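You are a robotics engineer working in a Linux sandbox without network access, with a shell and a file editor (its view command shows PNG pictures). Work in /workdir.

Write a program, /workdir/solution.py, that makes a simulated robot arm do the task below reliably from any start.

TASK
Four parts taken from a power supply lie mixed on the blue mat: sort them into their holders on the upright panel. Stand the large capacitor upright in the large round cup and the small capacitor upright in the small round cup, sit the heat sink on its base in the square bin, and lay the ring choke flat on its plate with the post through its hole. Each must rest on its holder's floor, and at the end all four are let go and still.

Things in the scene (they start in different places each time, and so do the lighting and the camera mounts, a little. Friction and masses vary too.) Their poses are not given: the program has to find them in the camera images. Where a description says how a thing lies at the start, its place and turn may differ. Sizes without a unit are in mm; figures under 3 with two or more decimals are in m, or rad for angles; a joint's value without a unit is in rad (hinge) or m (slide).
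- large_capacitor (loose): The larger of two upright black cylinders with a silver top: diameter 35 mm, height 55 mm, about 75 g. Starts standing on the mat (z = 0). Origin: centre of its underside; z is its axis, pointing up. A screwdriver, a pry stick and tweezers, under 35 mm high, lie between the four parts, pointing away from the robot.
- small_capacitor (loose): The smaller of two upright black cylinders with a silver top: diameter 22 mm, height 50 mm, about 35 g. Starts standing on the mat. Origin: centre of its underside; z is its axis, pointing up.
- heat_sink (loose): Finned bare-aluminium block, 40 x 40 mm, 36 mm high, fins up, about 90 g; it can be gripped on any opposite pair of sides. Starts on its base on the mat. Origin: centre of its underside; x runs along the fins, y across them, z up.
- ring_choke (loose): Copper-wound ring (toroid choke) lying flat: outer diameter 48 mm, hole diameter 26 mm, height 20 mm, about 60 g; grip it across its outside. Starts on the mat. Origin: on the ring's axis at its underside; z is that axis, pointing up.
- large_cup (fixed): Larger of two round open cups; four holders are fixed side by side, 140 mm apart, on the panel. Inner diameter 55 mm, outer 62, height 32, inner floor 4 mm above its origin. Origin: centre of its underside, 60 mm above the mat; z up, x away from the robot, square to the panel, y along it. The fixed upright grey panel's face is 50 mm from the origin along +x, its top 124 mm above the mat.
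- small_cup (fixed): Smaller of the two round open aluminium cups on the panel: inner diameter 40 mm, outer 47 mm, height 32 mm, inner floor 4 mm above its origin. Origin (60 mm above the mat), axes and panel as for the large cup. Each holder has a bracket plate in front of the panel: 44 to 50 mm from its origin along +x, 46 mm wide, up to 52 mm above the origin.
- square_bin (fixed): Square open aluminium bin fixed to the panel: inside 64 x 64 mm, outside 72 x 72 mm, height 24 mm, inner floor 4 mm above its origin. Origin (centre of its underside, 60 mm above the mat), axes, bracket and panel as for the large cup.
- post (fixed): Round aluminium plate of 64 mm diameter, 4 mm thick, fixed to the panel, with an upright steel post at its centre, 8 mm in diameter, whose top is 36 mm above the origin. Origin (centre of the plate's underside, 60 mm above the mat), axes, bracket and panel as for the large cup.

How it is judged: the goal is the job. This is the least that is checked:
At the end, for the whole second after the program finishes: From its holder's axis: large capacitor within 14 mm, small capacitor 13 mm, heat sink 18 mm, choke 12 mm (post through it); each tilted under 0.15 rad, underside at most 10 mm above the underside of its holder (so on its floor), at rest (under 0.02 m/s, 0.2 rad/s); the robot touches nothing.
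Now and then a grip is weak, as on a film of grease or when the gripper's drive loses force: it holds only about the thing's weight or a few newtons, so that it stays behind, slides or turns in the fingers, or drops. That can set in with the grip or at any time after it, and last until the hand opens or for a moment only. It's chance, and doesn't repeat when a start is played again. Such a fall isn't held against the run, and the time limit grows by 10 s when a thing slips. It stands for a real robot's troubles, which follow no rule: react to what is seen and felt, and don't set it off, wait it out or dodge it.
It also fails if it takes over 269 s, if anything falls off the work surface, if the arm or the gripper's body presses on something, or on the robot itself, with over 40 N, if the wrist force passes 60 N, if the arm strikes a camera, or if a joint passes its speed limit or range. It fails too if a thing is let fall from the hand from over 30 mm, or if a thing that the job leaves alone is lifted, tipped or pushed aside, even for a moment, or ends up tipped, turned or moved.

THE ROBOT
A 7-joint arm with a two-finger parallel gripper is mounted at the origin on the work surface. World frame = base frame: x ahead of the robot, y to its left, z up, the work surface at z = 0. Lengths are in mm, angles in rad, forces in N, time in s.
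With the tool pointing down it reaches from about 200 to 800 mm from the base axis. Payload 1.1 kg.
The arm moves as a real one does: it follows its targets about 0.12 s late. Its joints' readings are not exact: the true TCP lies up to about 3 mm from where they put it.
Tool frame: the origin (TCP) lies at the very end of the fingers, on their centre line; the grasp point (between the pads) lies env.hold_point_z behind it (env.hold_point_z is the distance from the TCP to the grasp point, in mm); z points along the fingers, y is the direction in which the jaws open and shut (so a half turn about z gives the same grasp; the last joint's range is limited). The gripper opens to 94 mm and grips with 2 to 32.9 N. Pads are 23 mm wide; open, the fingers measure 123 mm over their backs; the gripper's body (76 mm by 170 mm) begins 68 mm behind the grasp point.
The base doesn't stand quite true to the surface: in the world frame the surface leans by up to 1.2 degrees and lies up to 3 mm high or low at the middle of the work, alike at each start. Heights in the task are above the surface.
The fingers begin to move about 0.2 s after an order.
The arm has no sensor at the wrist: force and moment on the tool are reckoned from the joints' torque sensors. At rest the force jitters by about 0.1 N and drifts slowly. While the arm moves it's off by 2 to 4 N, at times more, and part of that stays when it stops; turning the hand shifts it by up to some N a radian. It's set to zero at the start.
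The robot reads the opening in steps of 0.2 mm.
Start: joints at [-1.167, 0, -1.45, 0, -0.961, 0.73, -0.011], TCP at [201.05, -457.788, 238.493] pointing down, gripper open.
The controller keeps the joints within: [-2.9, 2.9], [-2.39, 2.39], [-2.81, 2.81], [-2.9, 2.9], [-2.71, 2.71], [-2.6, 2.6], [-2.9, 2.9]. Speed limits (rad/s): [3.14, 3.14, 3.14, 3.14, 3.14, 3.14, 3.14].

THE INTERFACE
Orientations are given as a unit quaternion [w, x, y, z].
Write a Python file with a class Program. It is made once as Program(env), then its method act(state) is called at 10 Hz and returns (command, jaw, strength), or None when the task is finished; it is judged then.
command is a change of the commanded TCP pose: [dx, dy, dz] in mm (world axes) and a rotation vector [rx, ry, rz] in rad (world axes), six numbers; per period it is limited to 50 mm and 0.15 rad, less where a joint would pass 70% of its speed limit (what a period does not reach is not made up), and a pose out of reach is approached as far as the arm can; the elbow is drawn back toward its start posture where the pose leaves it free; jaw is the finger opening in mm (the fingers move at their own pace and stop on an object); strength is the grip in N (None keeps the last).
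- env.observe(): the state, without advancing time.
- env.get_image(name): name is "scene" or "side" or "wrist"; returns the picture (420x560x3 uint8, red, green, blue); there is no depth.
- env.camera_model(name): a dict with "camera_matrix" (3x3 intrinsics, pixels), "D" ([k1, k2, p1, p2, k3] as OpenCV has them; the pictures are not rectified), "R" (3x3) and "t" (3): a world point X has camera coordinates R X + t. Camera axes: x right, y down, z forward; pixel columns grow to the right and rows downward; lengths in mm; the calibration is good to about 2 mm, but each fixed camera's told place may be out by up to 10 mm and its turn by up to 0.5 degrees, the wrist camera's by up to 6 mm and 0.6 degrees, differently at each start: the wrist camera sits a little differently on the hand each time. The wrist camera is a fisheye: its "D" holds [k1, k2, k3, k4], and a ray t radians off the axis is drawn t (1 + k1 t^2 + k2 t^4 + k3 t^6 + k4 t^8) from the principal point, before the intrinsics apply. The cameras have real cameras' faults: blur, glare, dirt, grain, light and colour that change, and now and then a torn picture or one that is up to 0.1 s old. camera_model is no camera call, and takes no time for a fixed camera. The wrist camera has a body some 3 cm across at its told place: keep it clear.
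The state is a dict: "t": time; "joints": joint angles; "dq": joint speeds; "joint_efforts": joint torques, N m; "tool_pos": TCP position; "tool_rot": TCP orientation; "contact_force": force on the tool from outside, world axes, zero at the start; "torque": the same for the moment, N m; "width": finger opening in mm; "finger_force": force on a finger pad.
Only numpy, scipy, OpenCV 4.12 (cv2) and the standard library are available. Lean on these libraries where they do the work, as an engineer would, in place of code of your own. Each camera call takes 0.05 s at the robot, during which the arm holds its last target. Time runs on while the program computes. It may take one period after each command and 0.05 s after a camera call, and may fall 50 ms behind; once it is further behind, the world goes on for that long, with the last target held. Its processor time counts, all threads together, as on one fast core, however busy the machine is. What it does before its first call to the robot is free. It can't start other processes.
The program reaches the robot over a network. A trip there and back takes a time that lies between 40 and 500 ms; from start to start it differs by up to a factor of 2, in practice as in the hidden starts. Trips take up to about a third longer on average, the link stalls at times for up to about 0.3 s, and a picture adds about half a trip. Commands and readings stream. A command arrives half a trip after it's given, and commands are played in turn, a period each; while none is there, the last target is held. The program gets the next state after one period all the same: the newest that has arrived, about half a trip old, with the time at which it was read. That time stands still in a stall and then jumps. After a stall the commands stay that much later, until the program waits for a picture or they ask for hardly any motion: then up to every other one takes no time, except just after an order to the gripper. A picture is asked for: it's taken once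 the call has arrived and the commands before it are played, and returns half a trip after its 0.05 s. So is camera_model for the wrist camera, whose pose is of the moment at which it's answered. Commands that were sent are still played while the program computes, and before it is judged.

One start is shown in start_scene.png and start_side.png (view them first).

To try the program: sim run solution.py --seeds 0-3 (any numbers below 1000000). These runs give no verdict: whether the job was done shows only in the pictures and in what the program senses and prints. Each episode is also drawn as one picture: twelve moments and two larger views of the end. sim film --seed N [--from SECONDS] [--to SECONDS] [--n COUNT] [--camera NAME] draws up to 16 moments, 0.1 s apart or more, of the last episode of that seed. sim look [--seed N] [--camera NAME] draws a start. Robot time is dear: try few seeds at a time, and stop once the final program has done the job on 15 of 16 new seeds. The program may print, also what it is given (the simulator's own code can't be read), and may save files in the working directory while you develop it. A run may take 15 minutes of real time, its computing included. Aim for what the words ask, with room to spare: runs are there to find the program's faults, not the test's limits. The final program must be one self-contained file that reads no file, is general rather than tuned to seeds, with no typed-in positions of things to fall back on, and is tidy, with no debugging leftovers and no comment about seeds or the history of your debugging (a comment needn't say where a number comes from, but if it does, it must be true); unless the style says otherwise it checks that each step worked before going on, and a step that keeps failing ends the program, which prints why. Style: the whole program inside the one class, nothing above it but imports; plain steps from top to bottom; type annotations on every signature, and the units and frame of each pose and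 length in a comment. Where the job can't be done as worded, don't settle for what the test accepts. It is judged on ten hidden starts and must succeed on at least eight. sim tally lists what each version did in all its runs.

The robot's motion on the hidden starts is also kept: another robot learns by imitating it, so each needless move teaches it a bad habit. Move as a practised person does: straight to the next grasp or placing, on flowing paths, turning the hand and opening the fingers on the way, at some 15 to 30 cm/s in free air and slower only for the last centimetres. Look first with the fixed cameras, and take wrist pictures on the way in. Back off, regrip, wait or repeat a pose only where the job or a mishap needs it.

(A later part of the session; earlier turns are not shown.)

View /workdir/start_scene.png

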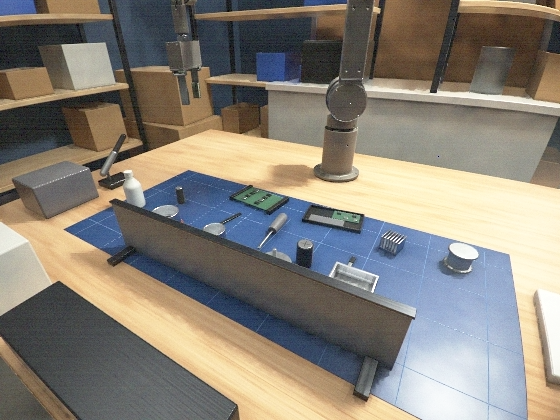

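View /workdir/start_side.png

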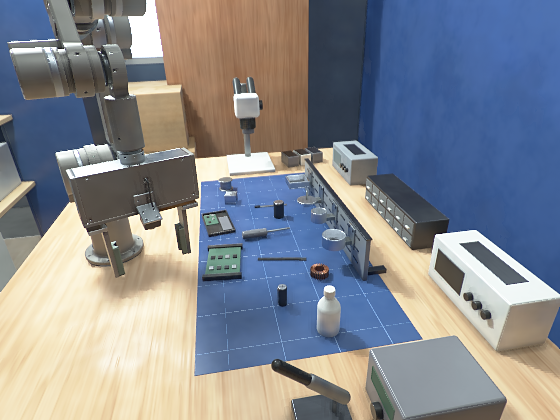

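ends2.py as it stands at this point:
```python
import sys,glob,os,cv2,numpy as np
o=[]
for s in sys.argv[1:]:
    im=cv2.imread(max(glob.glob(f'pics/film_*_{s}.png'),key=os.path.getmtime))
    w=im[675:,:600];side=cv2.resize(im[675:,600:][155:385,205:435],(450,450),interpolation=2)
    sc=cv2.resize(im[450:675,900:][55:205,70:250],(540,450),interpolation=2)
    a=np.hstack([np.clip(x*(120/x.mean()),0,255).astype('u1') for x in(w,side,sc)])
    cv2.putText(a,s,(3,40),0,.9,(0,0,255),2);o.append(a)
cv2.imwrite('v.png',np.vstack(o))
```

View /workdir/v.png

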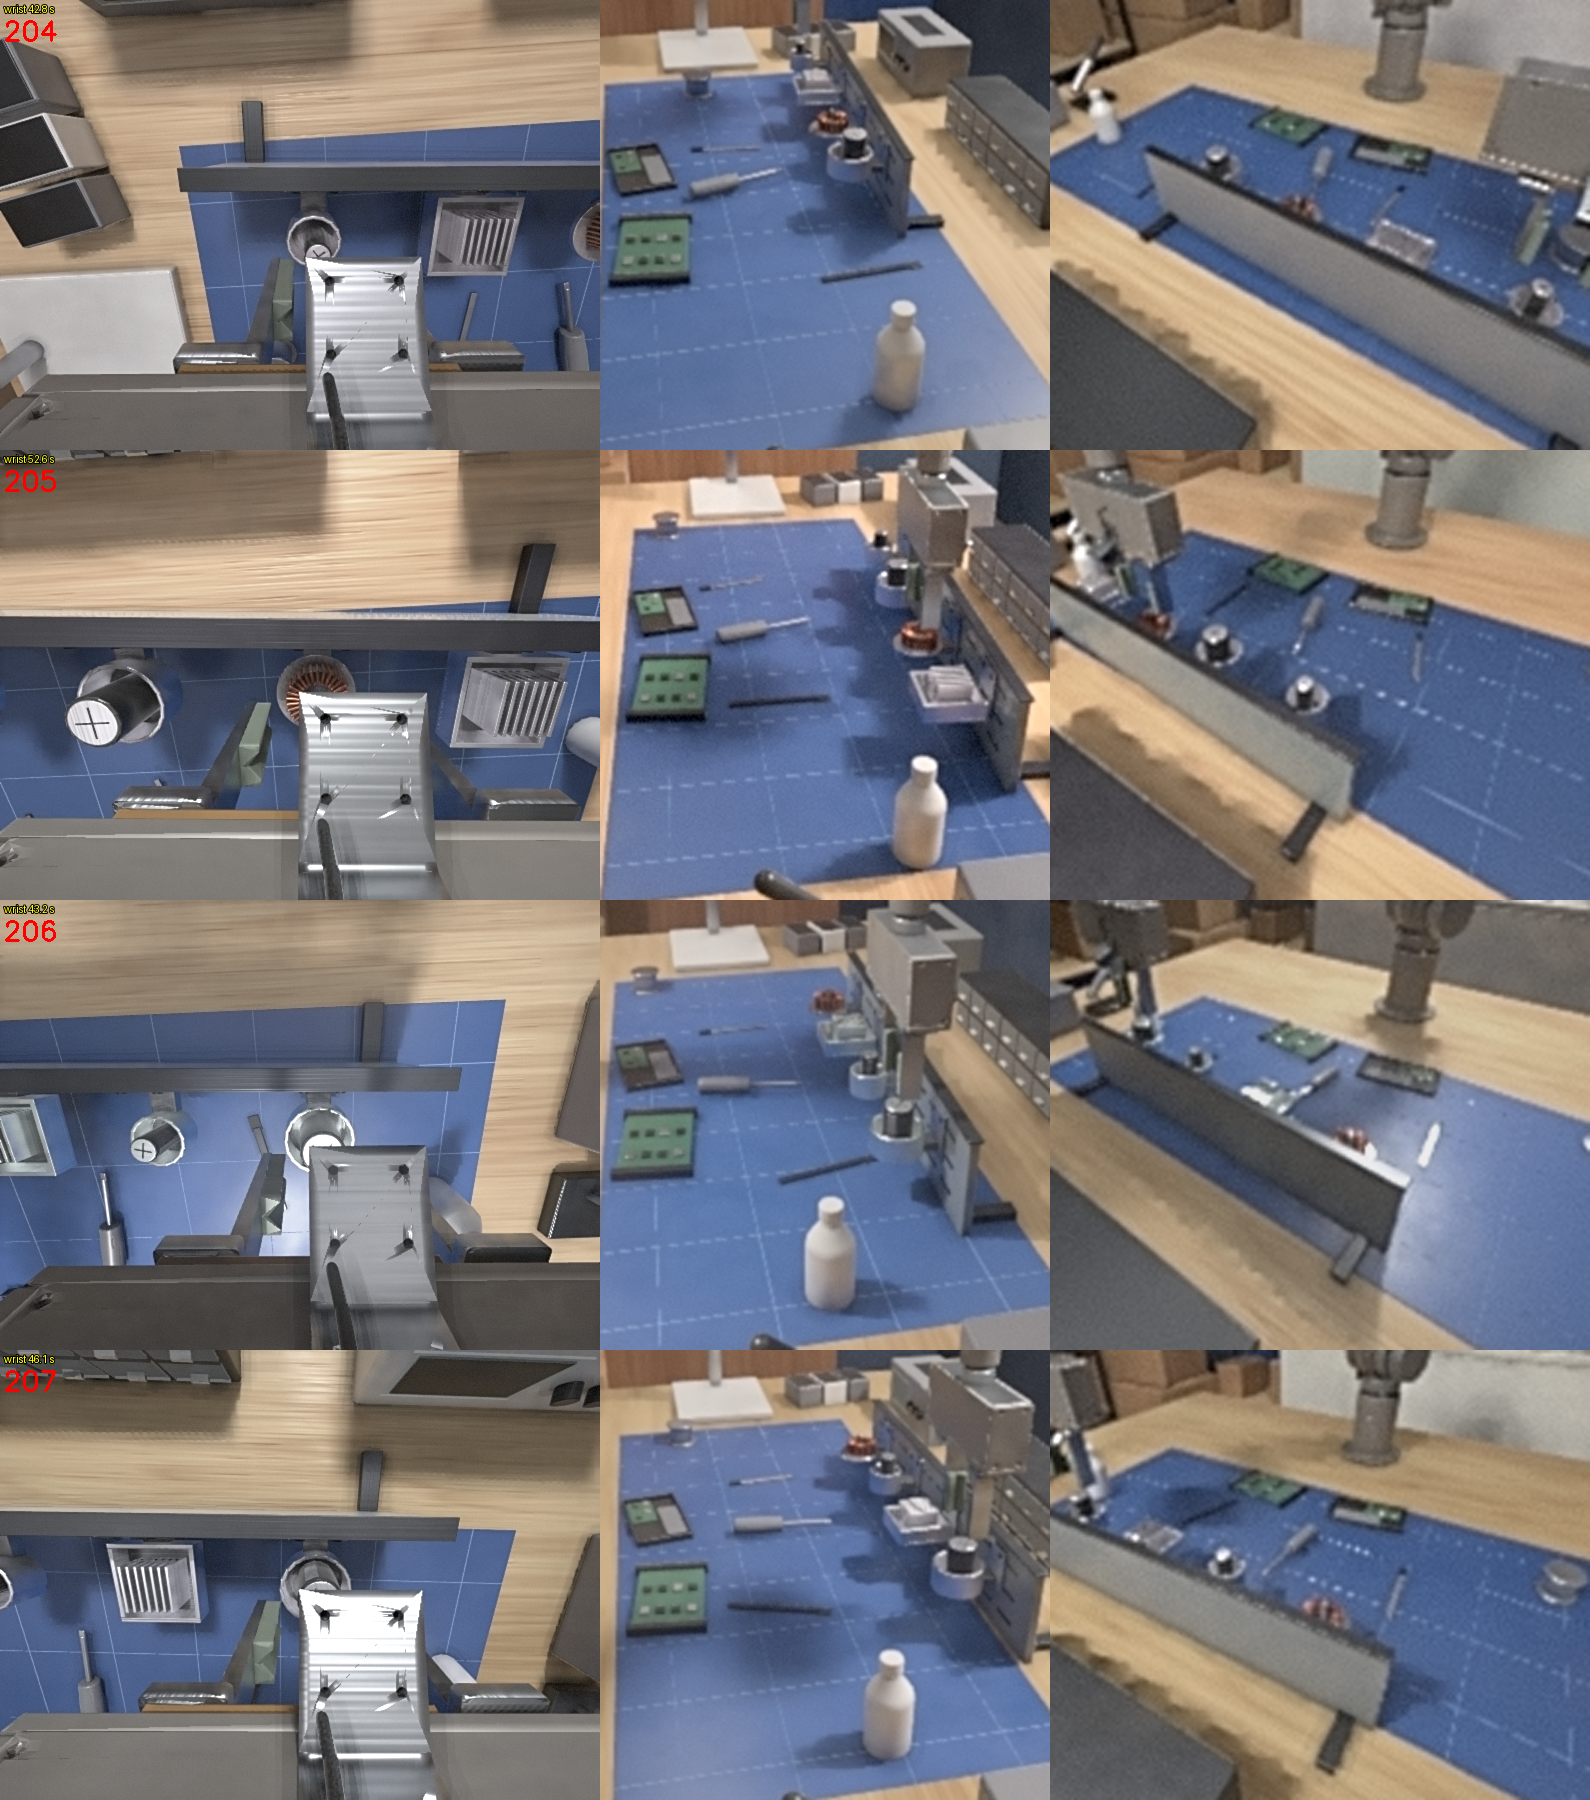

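```bash
cd /workdir && f=$(sim film --seed 205 --from 36 --to 42 --n 16 --camera wrist | sed 's/picture: //'); cp $f v.png; echo $f
```

```text
/workdir/pics/part_2_205.png
```

View /workdir/v.png

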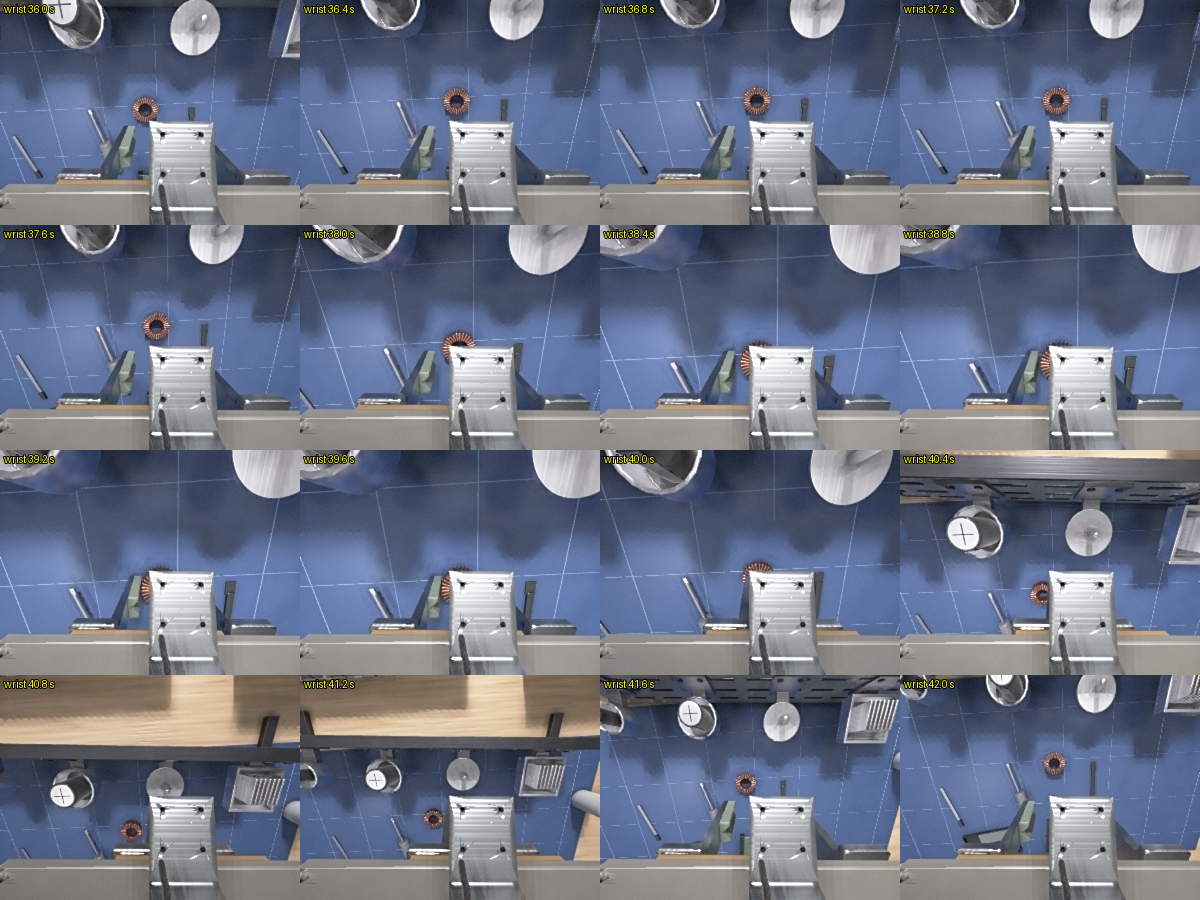

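```bash
cd /workdir && sim run solution.py --seeds 208-211 | tee -a final.txt | sed 's/peaks (.*limit)://' | grep -v drawn; python3 ends2.py 208 209 210 211
```

```text
seed 208: ran (50.46 s, 2.33 s of it while the program computed)
   {'wrist_N': 7.14, 'joint_speed': 0.38}
  printed:
    The small capacitor: it slipped out of the fingers; looking for it.
    The ring choke: the holder's floor was not felt where it should be; looking for it.
    All four parts are in their holders.
seed 209: ran (41.56 s, 2.06 s of it while the program computed)
   {'wrist_N': 7.17, 'joint_speed': 0.35}
  printed:
    All four parts are in their holders.
seed 210: ran (44.62 s, 2.88 s of it while the program computed)
   {'wrist_N': 9.25, 'joint_speed': 0.43}
  printed:
    All four parts are in their holders.
seed 211: ran (41.24 s, 1.77 s of it while the program computed)
   {'wrist_N': 8.54, 'joint_speed': 0.38}
  printed:
    All four parts are in their holders.
4 run
```

View /workdir/v.png

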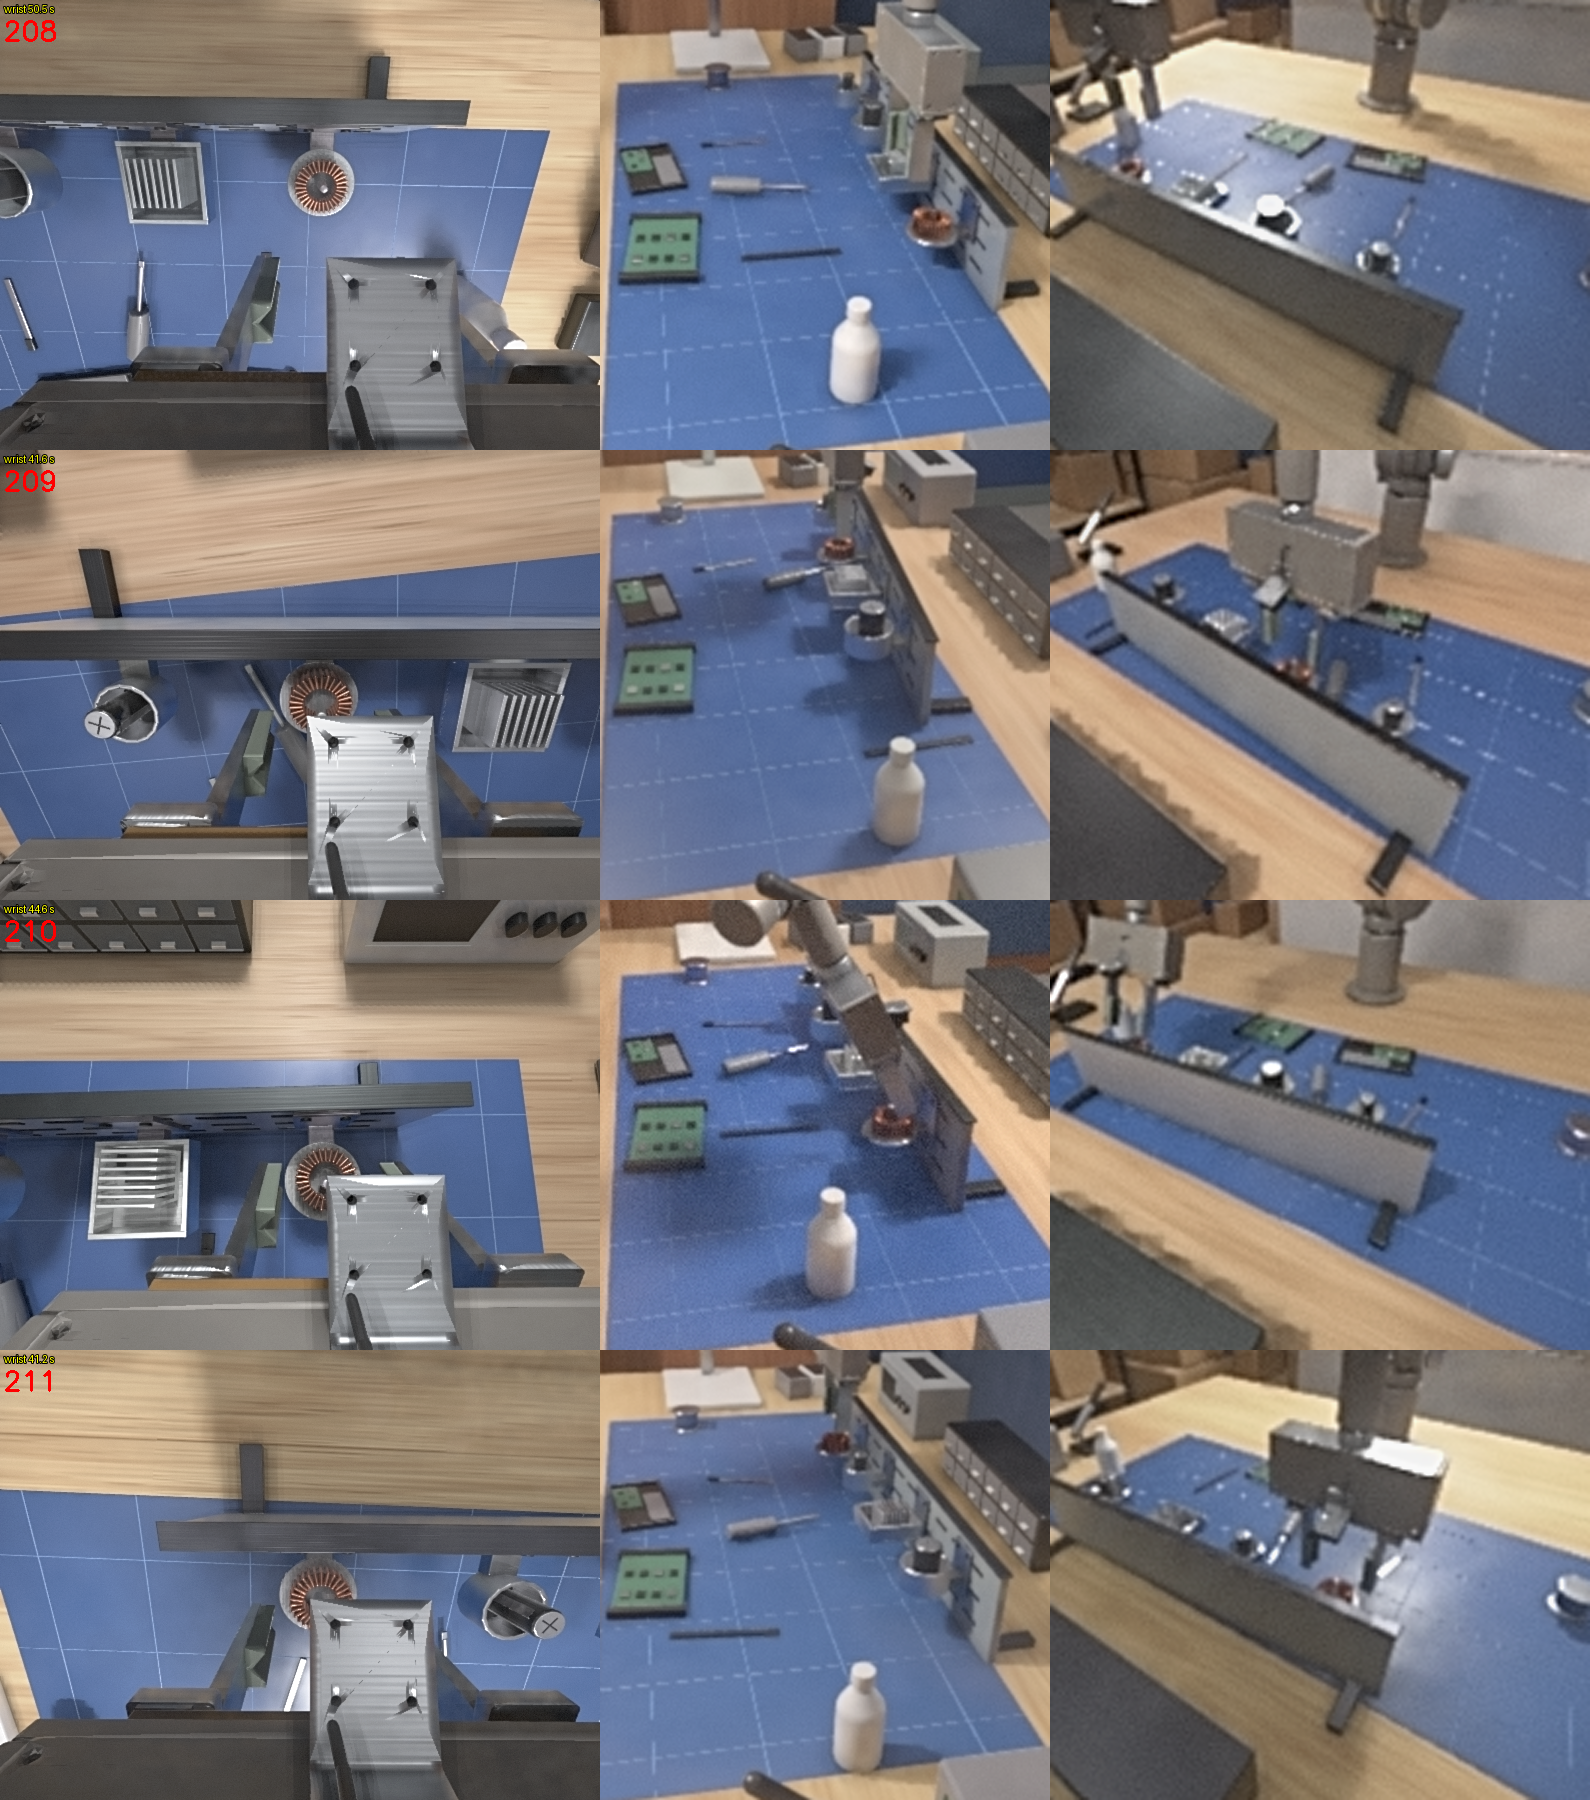

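```bash
cd /workdir && sim run solution.py --seeds 212-215 | tee -a final.txt | sed 's/peaks (.*limit)://' | grep -v drawn; python3 ends2.py 212 213 214 215; sim tally | tail -2
```

```text
seed 212: ran (56.53 s, 3.75 s of it while the program computed)
   {'wrist_N': 26.73, 'joint_speed': 0.46}
  printed:
    The small capacitor: the holder's floor was not felt where it should be; looking for it.
    The ring choke: it slipped out of the fingers; looking for it.
    All four parts are in their holders.
seed 213: ran (58.66 s, 2.92 s of it while the program computed)
   {'wrist_N': 11.02, 'joint_speed': 0.47}
  printed:
    All four parts are in their holders.
seed 214: ran (43.33 s, 2.01 s of it while the program computed)
   {'wrist_N': 8.9, 'joint_speed': 0.3}
  printed:
    All four parts are in their holders.
seed 215: ran (53.84 s, 2.81 s of it while the program computed)
   {'wrist_N': 7.28, 'joint_speed': 0.26}
  printed:
    The small capacitor: the holder's floor was not felt where it should be; looking for it.
    The heat sink: it slipped out of the fingers; looking for it.
    All four parts are in their holders.
4 run
version 19, dev.py: 1 runs, on seeds 200; peak wrist force 9 N, highest fall 0 mm, largest shift of a thing to be left alone 0 mm
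version 20, solution.py as it stands: 12 runs, on seeds 204-215; peak wrist force 27 N, highest fall 0 mm, largest shift of a thing to be left alone 0 mm
```

View /workdir/v.png

```bash
cd /workdir && ls pics/film_*_21[23].png
```

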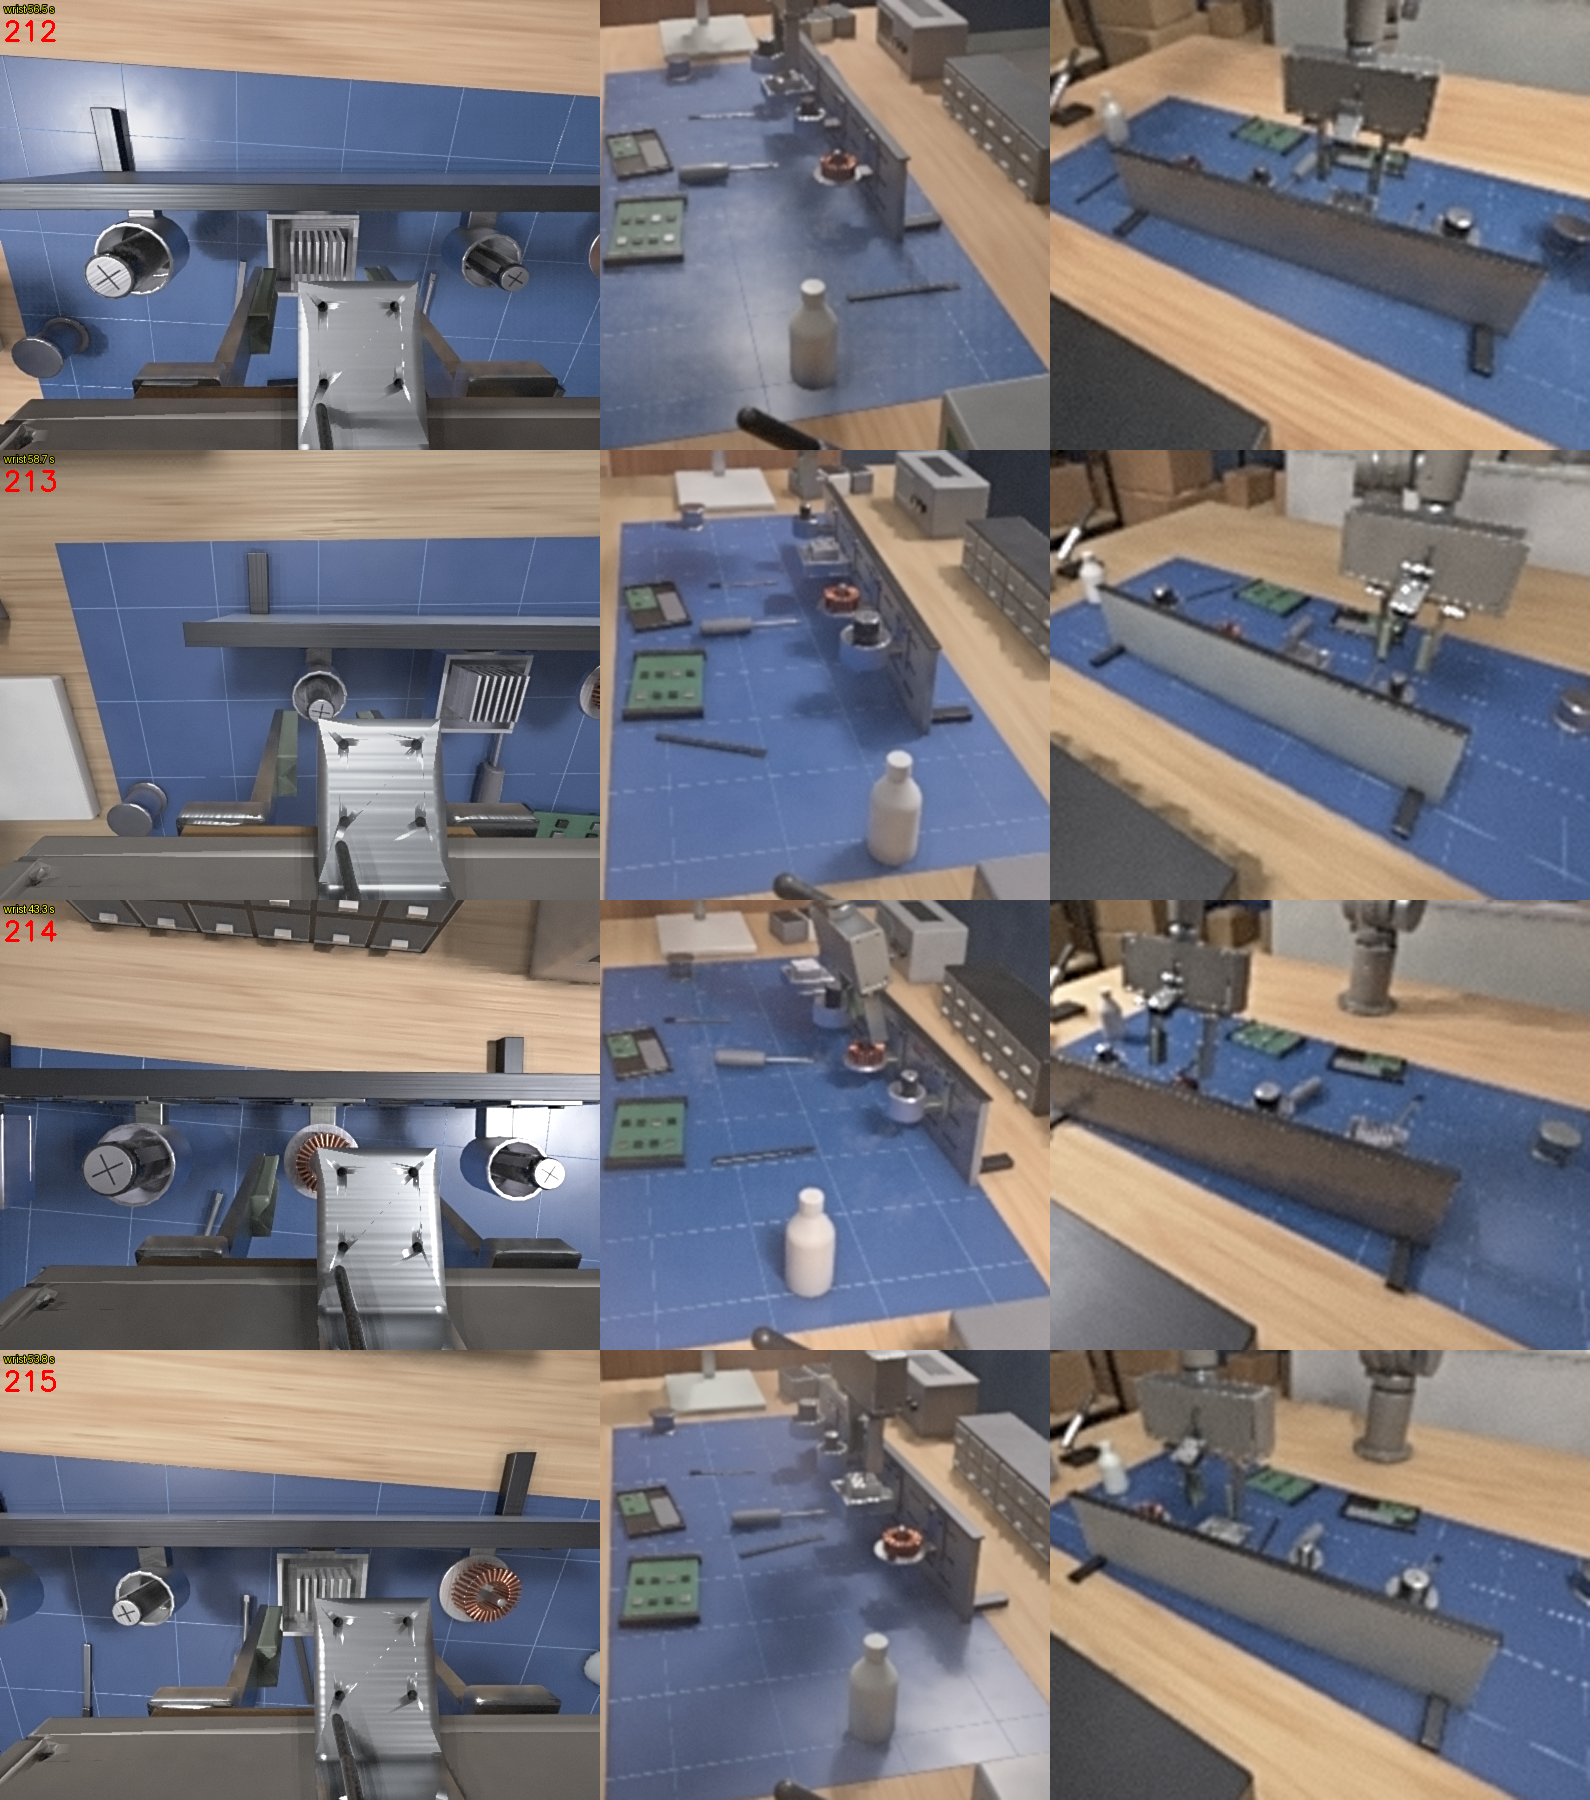

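```text
pics/film_79_212.png
pics/film_79_213.png
```

View /workdir/pics/film_79_213.png

```bash
cd /workdir && sim run solution.py --seeds 216-219 | tee -a final.txt | sed 's/peaks (.*limit)://' | grep -v drawn; python3 ends2.py 216 217 218 219; sim tally | tail -7; md5sum solution.py
```

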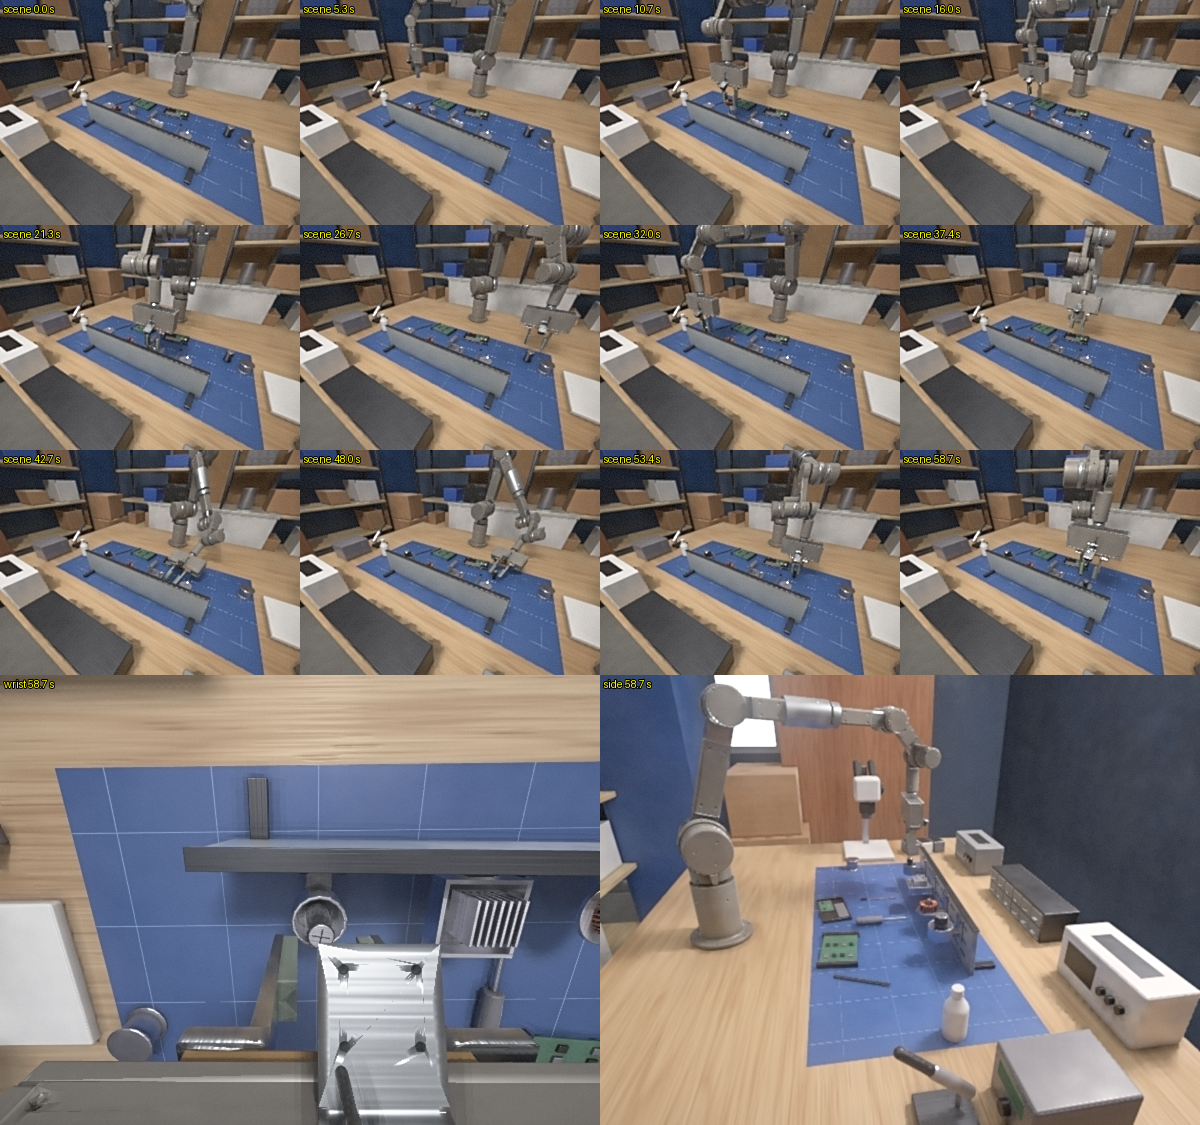

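```text
seed 216: ran (44.99 s, 1.92 s of it while the program computed)
   {'wrist_N': 8.82, 'joint_speed': 0.33}
  printed:
    All four parts are in their holders.
seed 217: ran (48.5 s, 2.6 s of it while the program computed)
   {'wrist_N': 11.38, 'joint_speed': 0.29}
  printed:
    The large capacitor: it slipped out of the fingers; looking for it.
    All four parts are in their holders.
seed 218: ran (42.99 s, 1.87 s of it while the program computed)
   {'wrist_N': 8.59, 'joint_speed': 0.33}
  printed:
    All four parts are in their holders.
seed 219: ran (44.99 s, 1.91 s of it while the program computed)
   {'wrist_N': 8.41, 'joint_speed': 0.33}
  printed:
    All four parts are in their holders.
4 run
version 14, dev.py: 6 runs, on seeds 100-105; peak wrist force 16 N, highest fall 0 mm, largest shift of a thing to be left alone 0 mm
version 15, inj.py: 1 runs, on seeds 104; peak wrist force 42 N, highest fall 56 mm, largest shift of a thing to be left alone 31 mm
version 16, inj.py: 1 runs, on seeds 104; peak wrist force 36 N, highest fall 58 mm, largest shift of a thing to be left alone 0 mm
version 17, inj.py: 1 runs, on seeds 104; peak wrist force 12 N, highest fall 60 mm, largest shift of a thing to be left alone 0 mm
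version 18, solution.py: 4 runs, on seeds 200-203; peak wrist force 10 N, highest fall 0 mm, largest shift of a thing to be left alone 0 mm
version 19, dev.py: 1 runs, on seeds 200; peak wrist force 9 N, highest fall 0 mm, largest shift of a thing to be left alone 0 mm
version 20, solution.py as it stands: 16 runs, on seeds 204-219; peak wrist force 27 N, highest fall 0 mm, largest shift of a thing to be left alone 0 mm
462ec8fc6652a326271bc72ba6cd48a6  solution.py
```

View /workdir/v.png

```bash
cd /workdir && grep -n -i 'print(\|seed\|open(\|pickle\|debug' solution.py; wc -l solution.py
```

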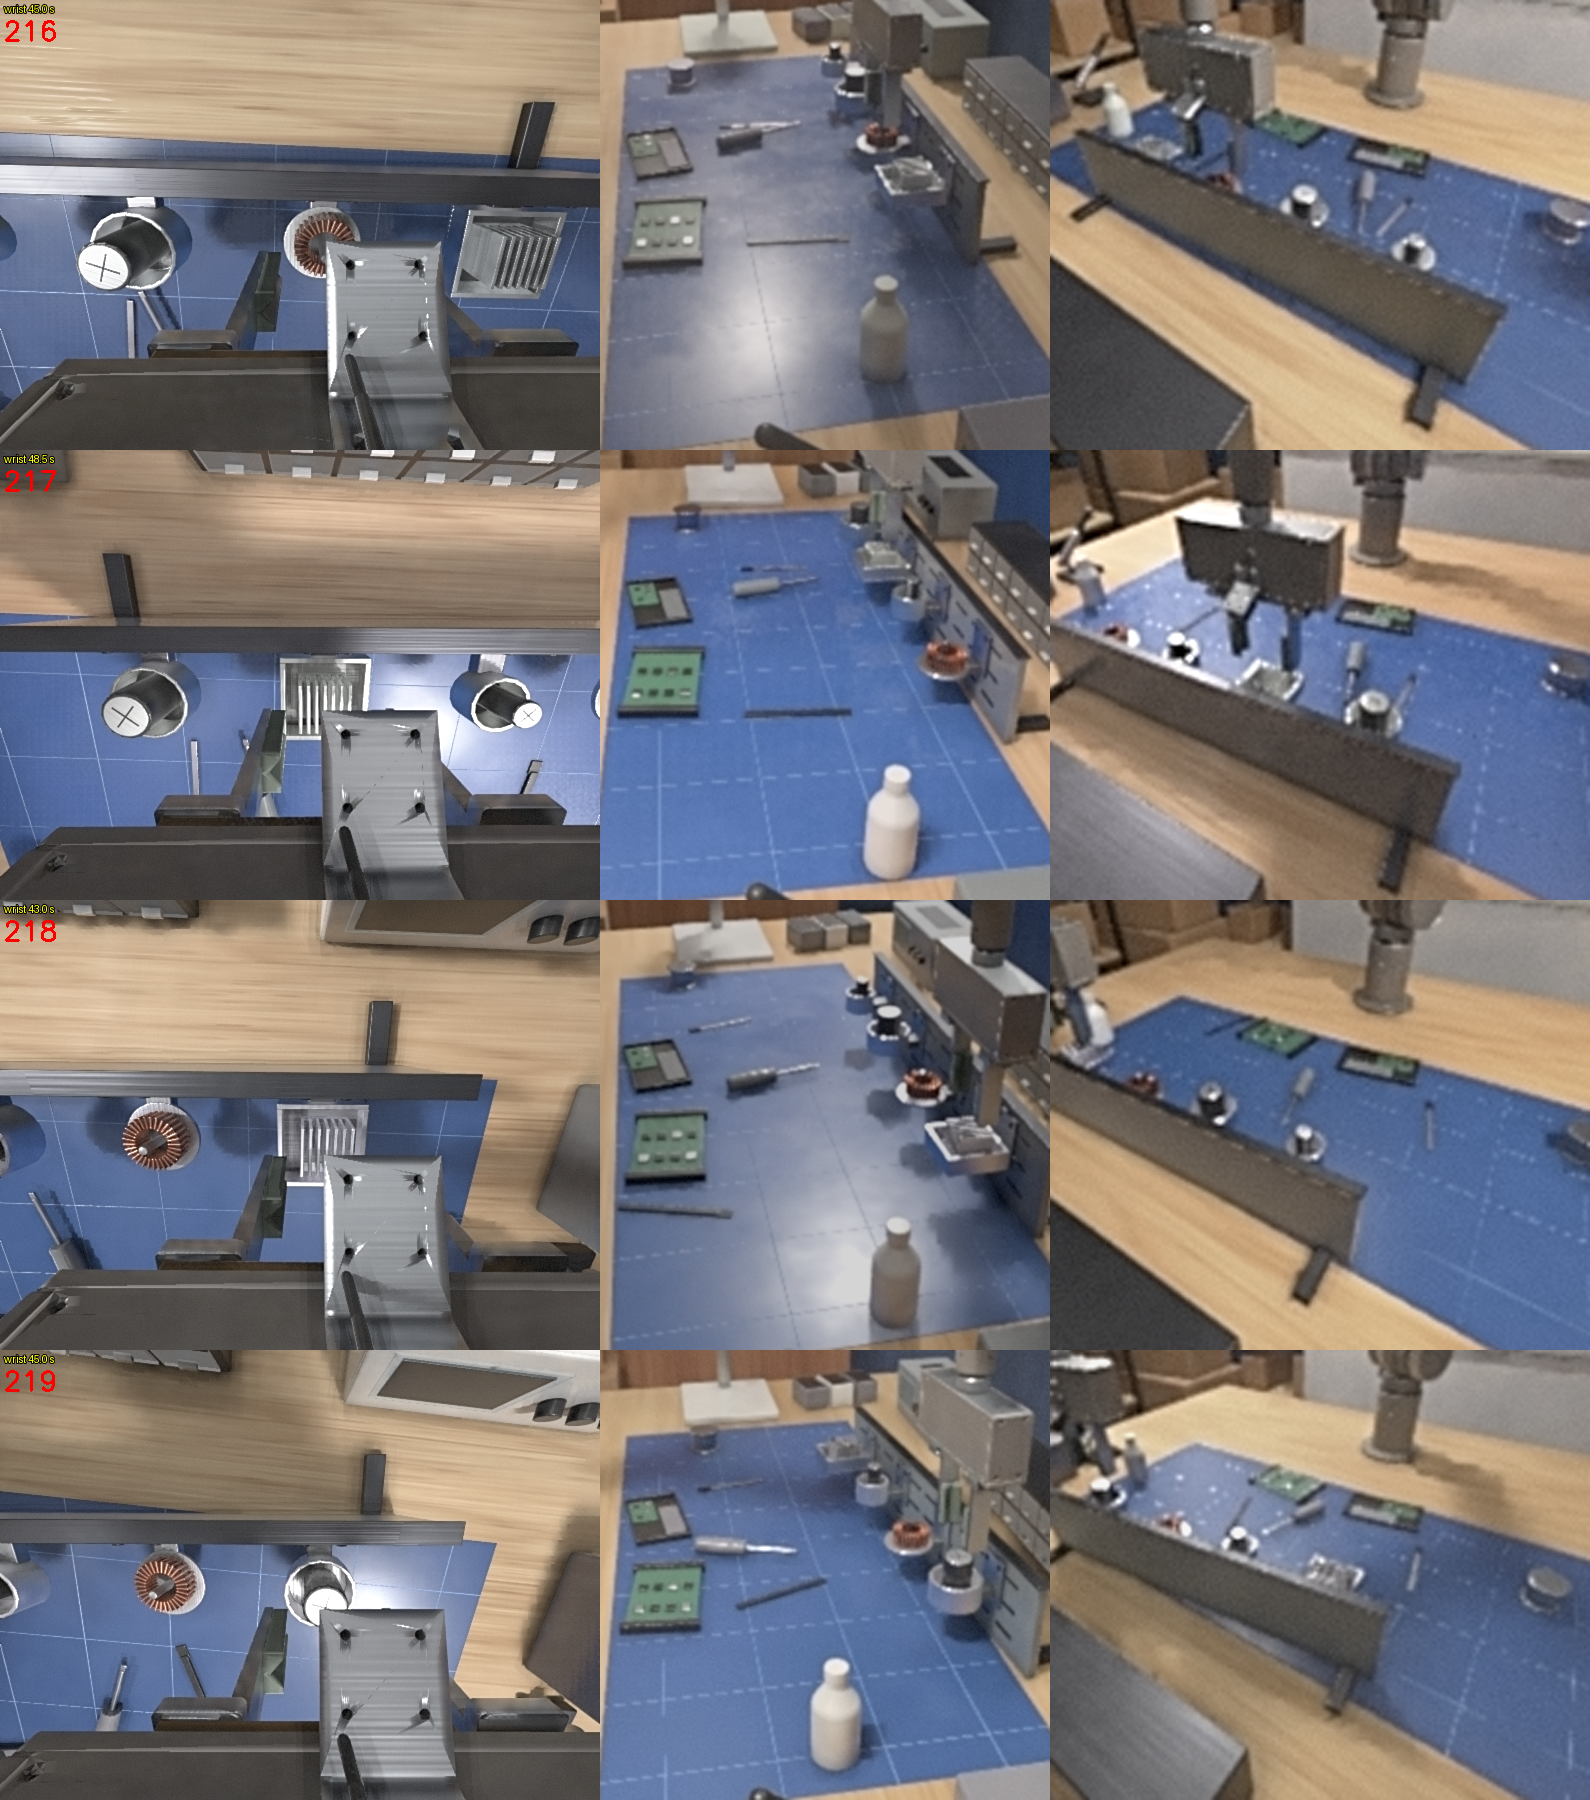

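```text
148:            print("All four parts are in their holders.")
150:            print(f"Stopped: {reason}.")
228:                print(f"The {part.name}: {mishap}; looking for it.")
1455 solution.py
```

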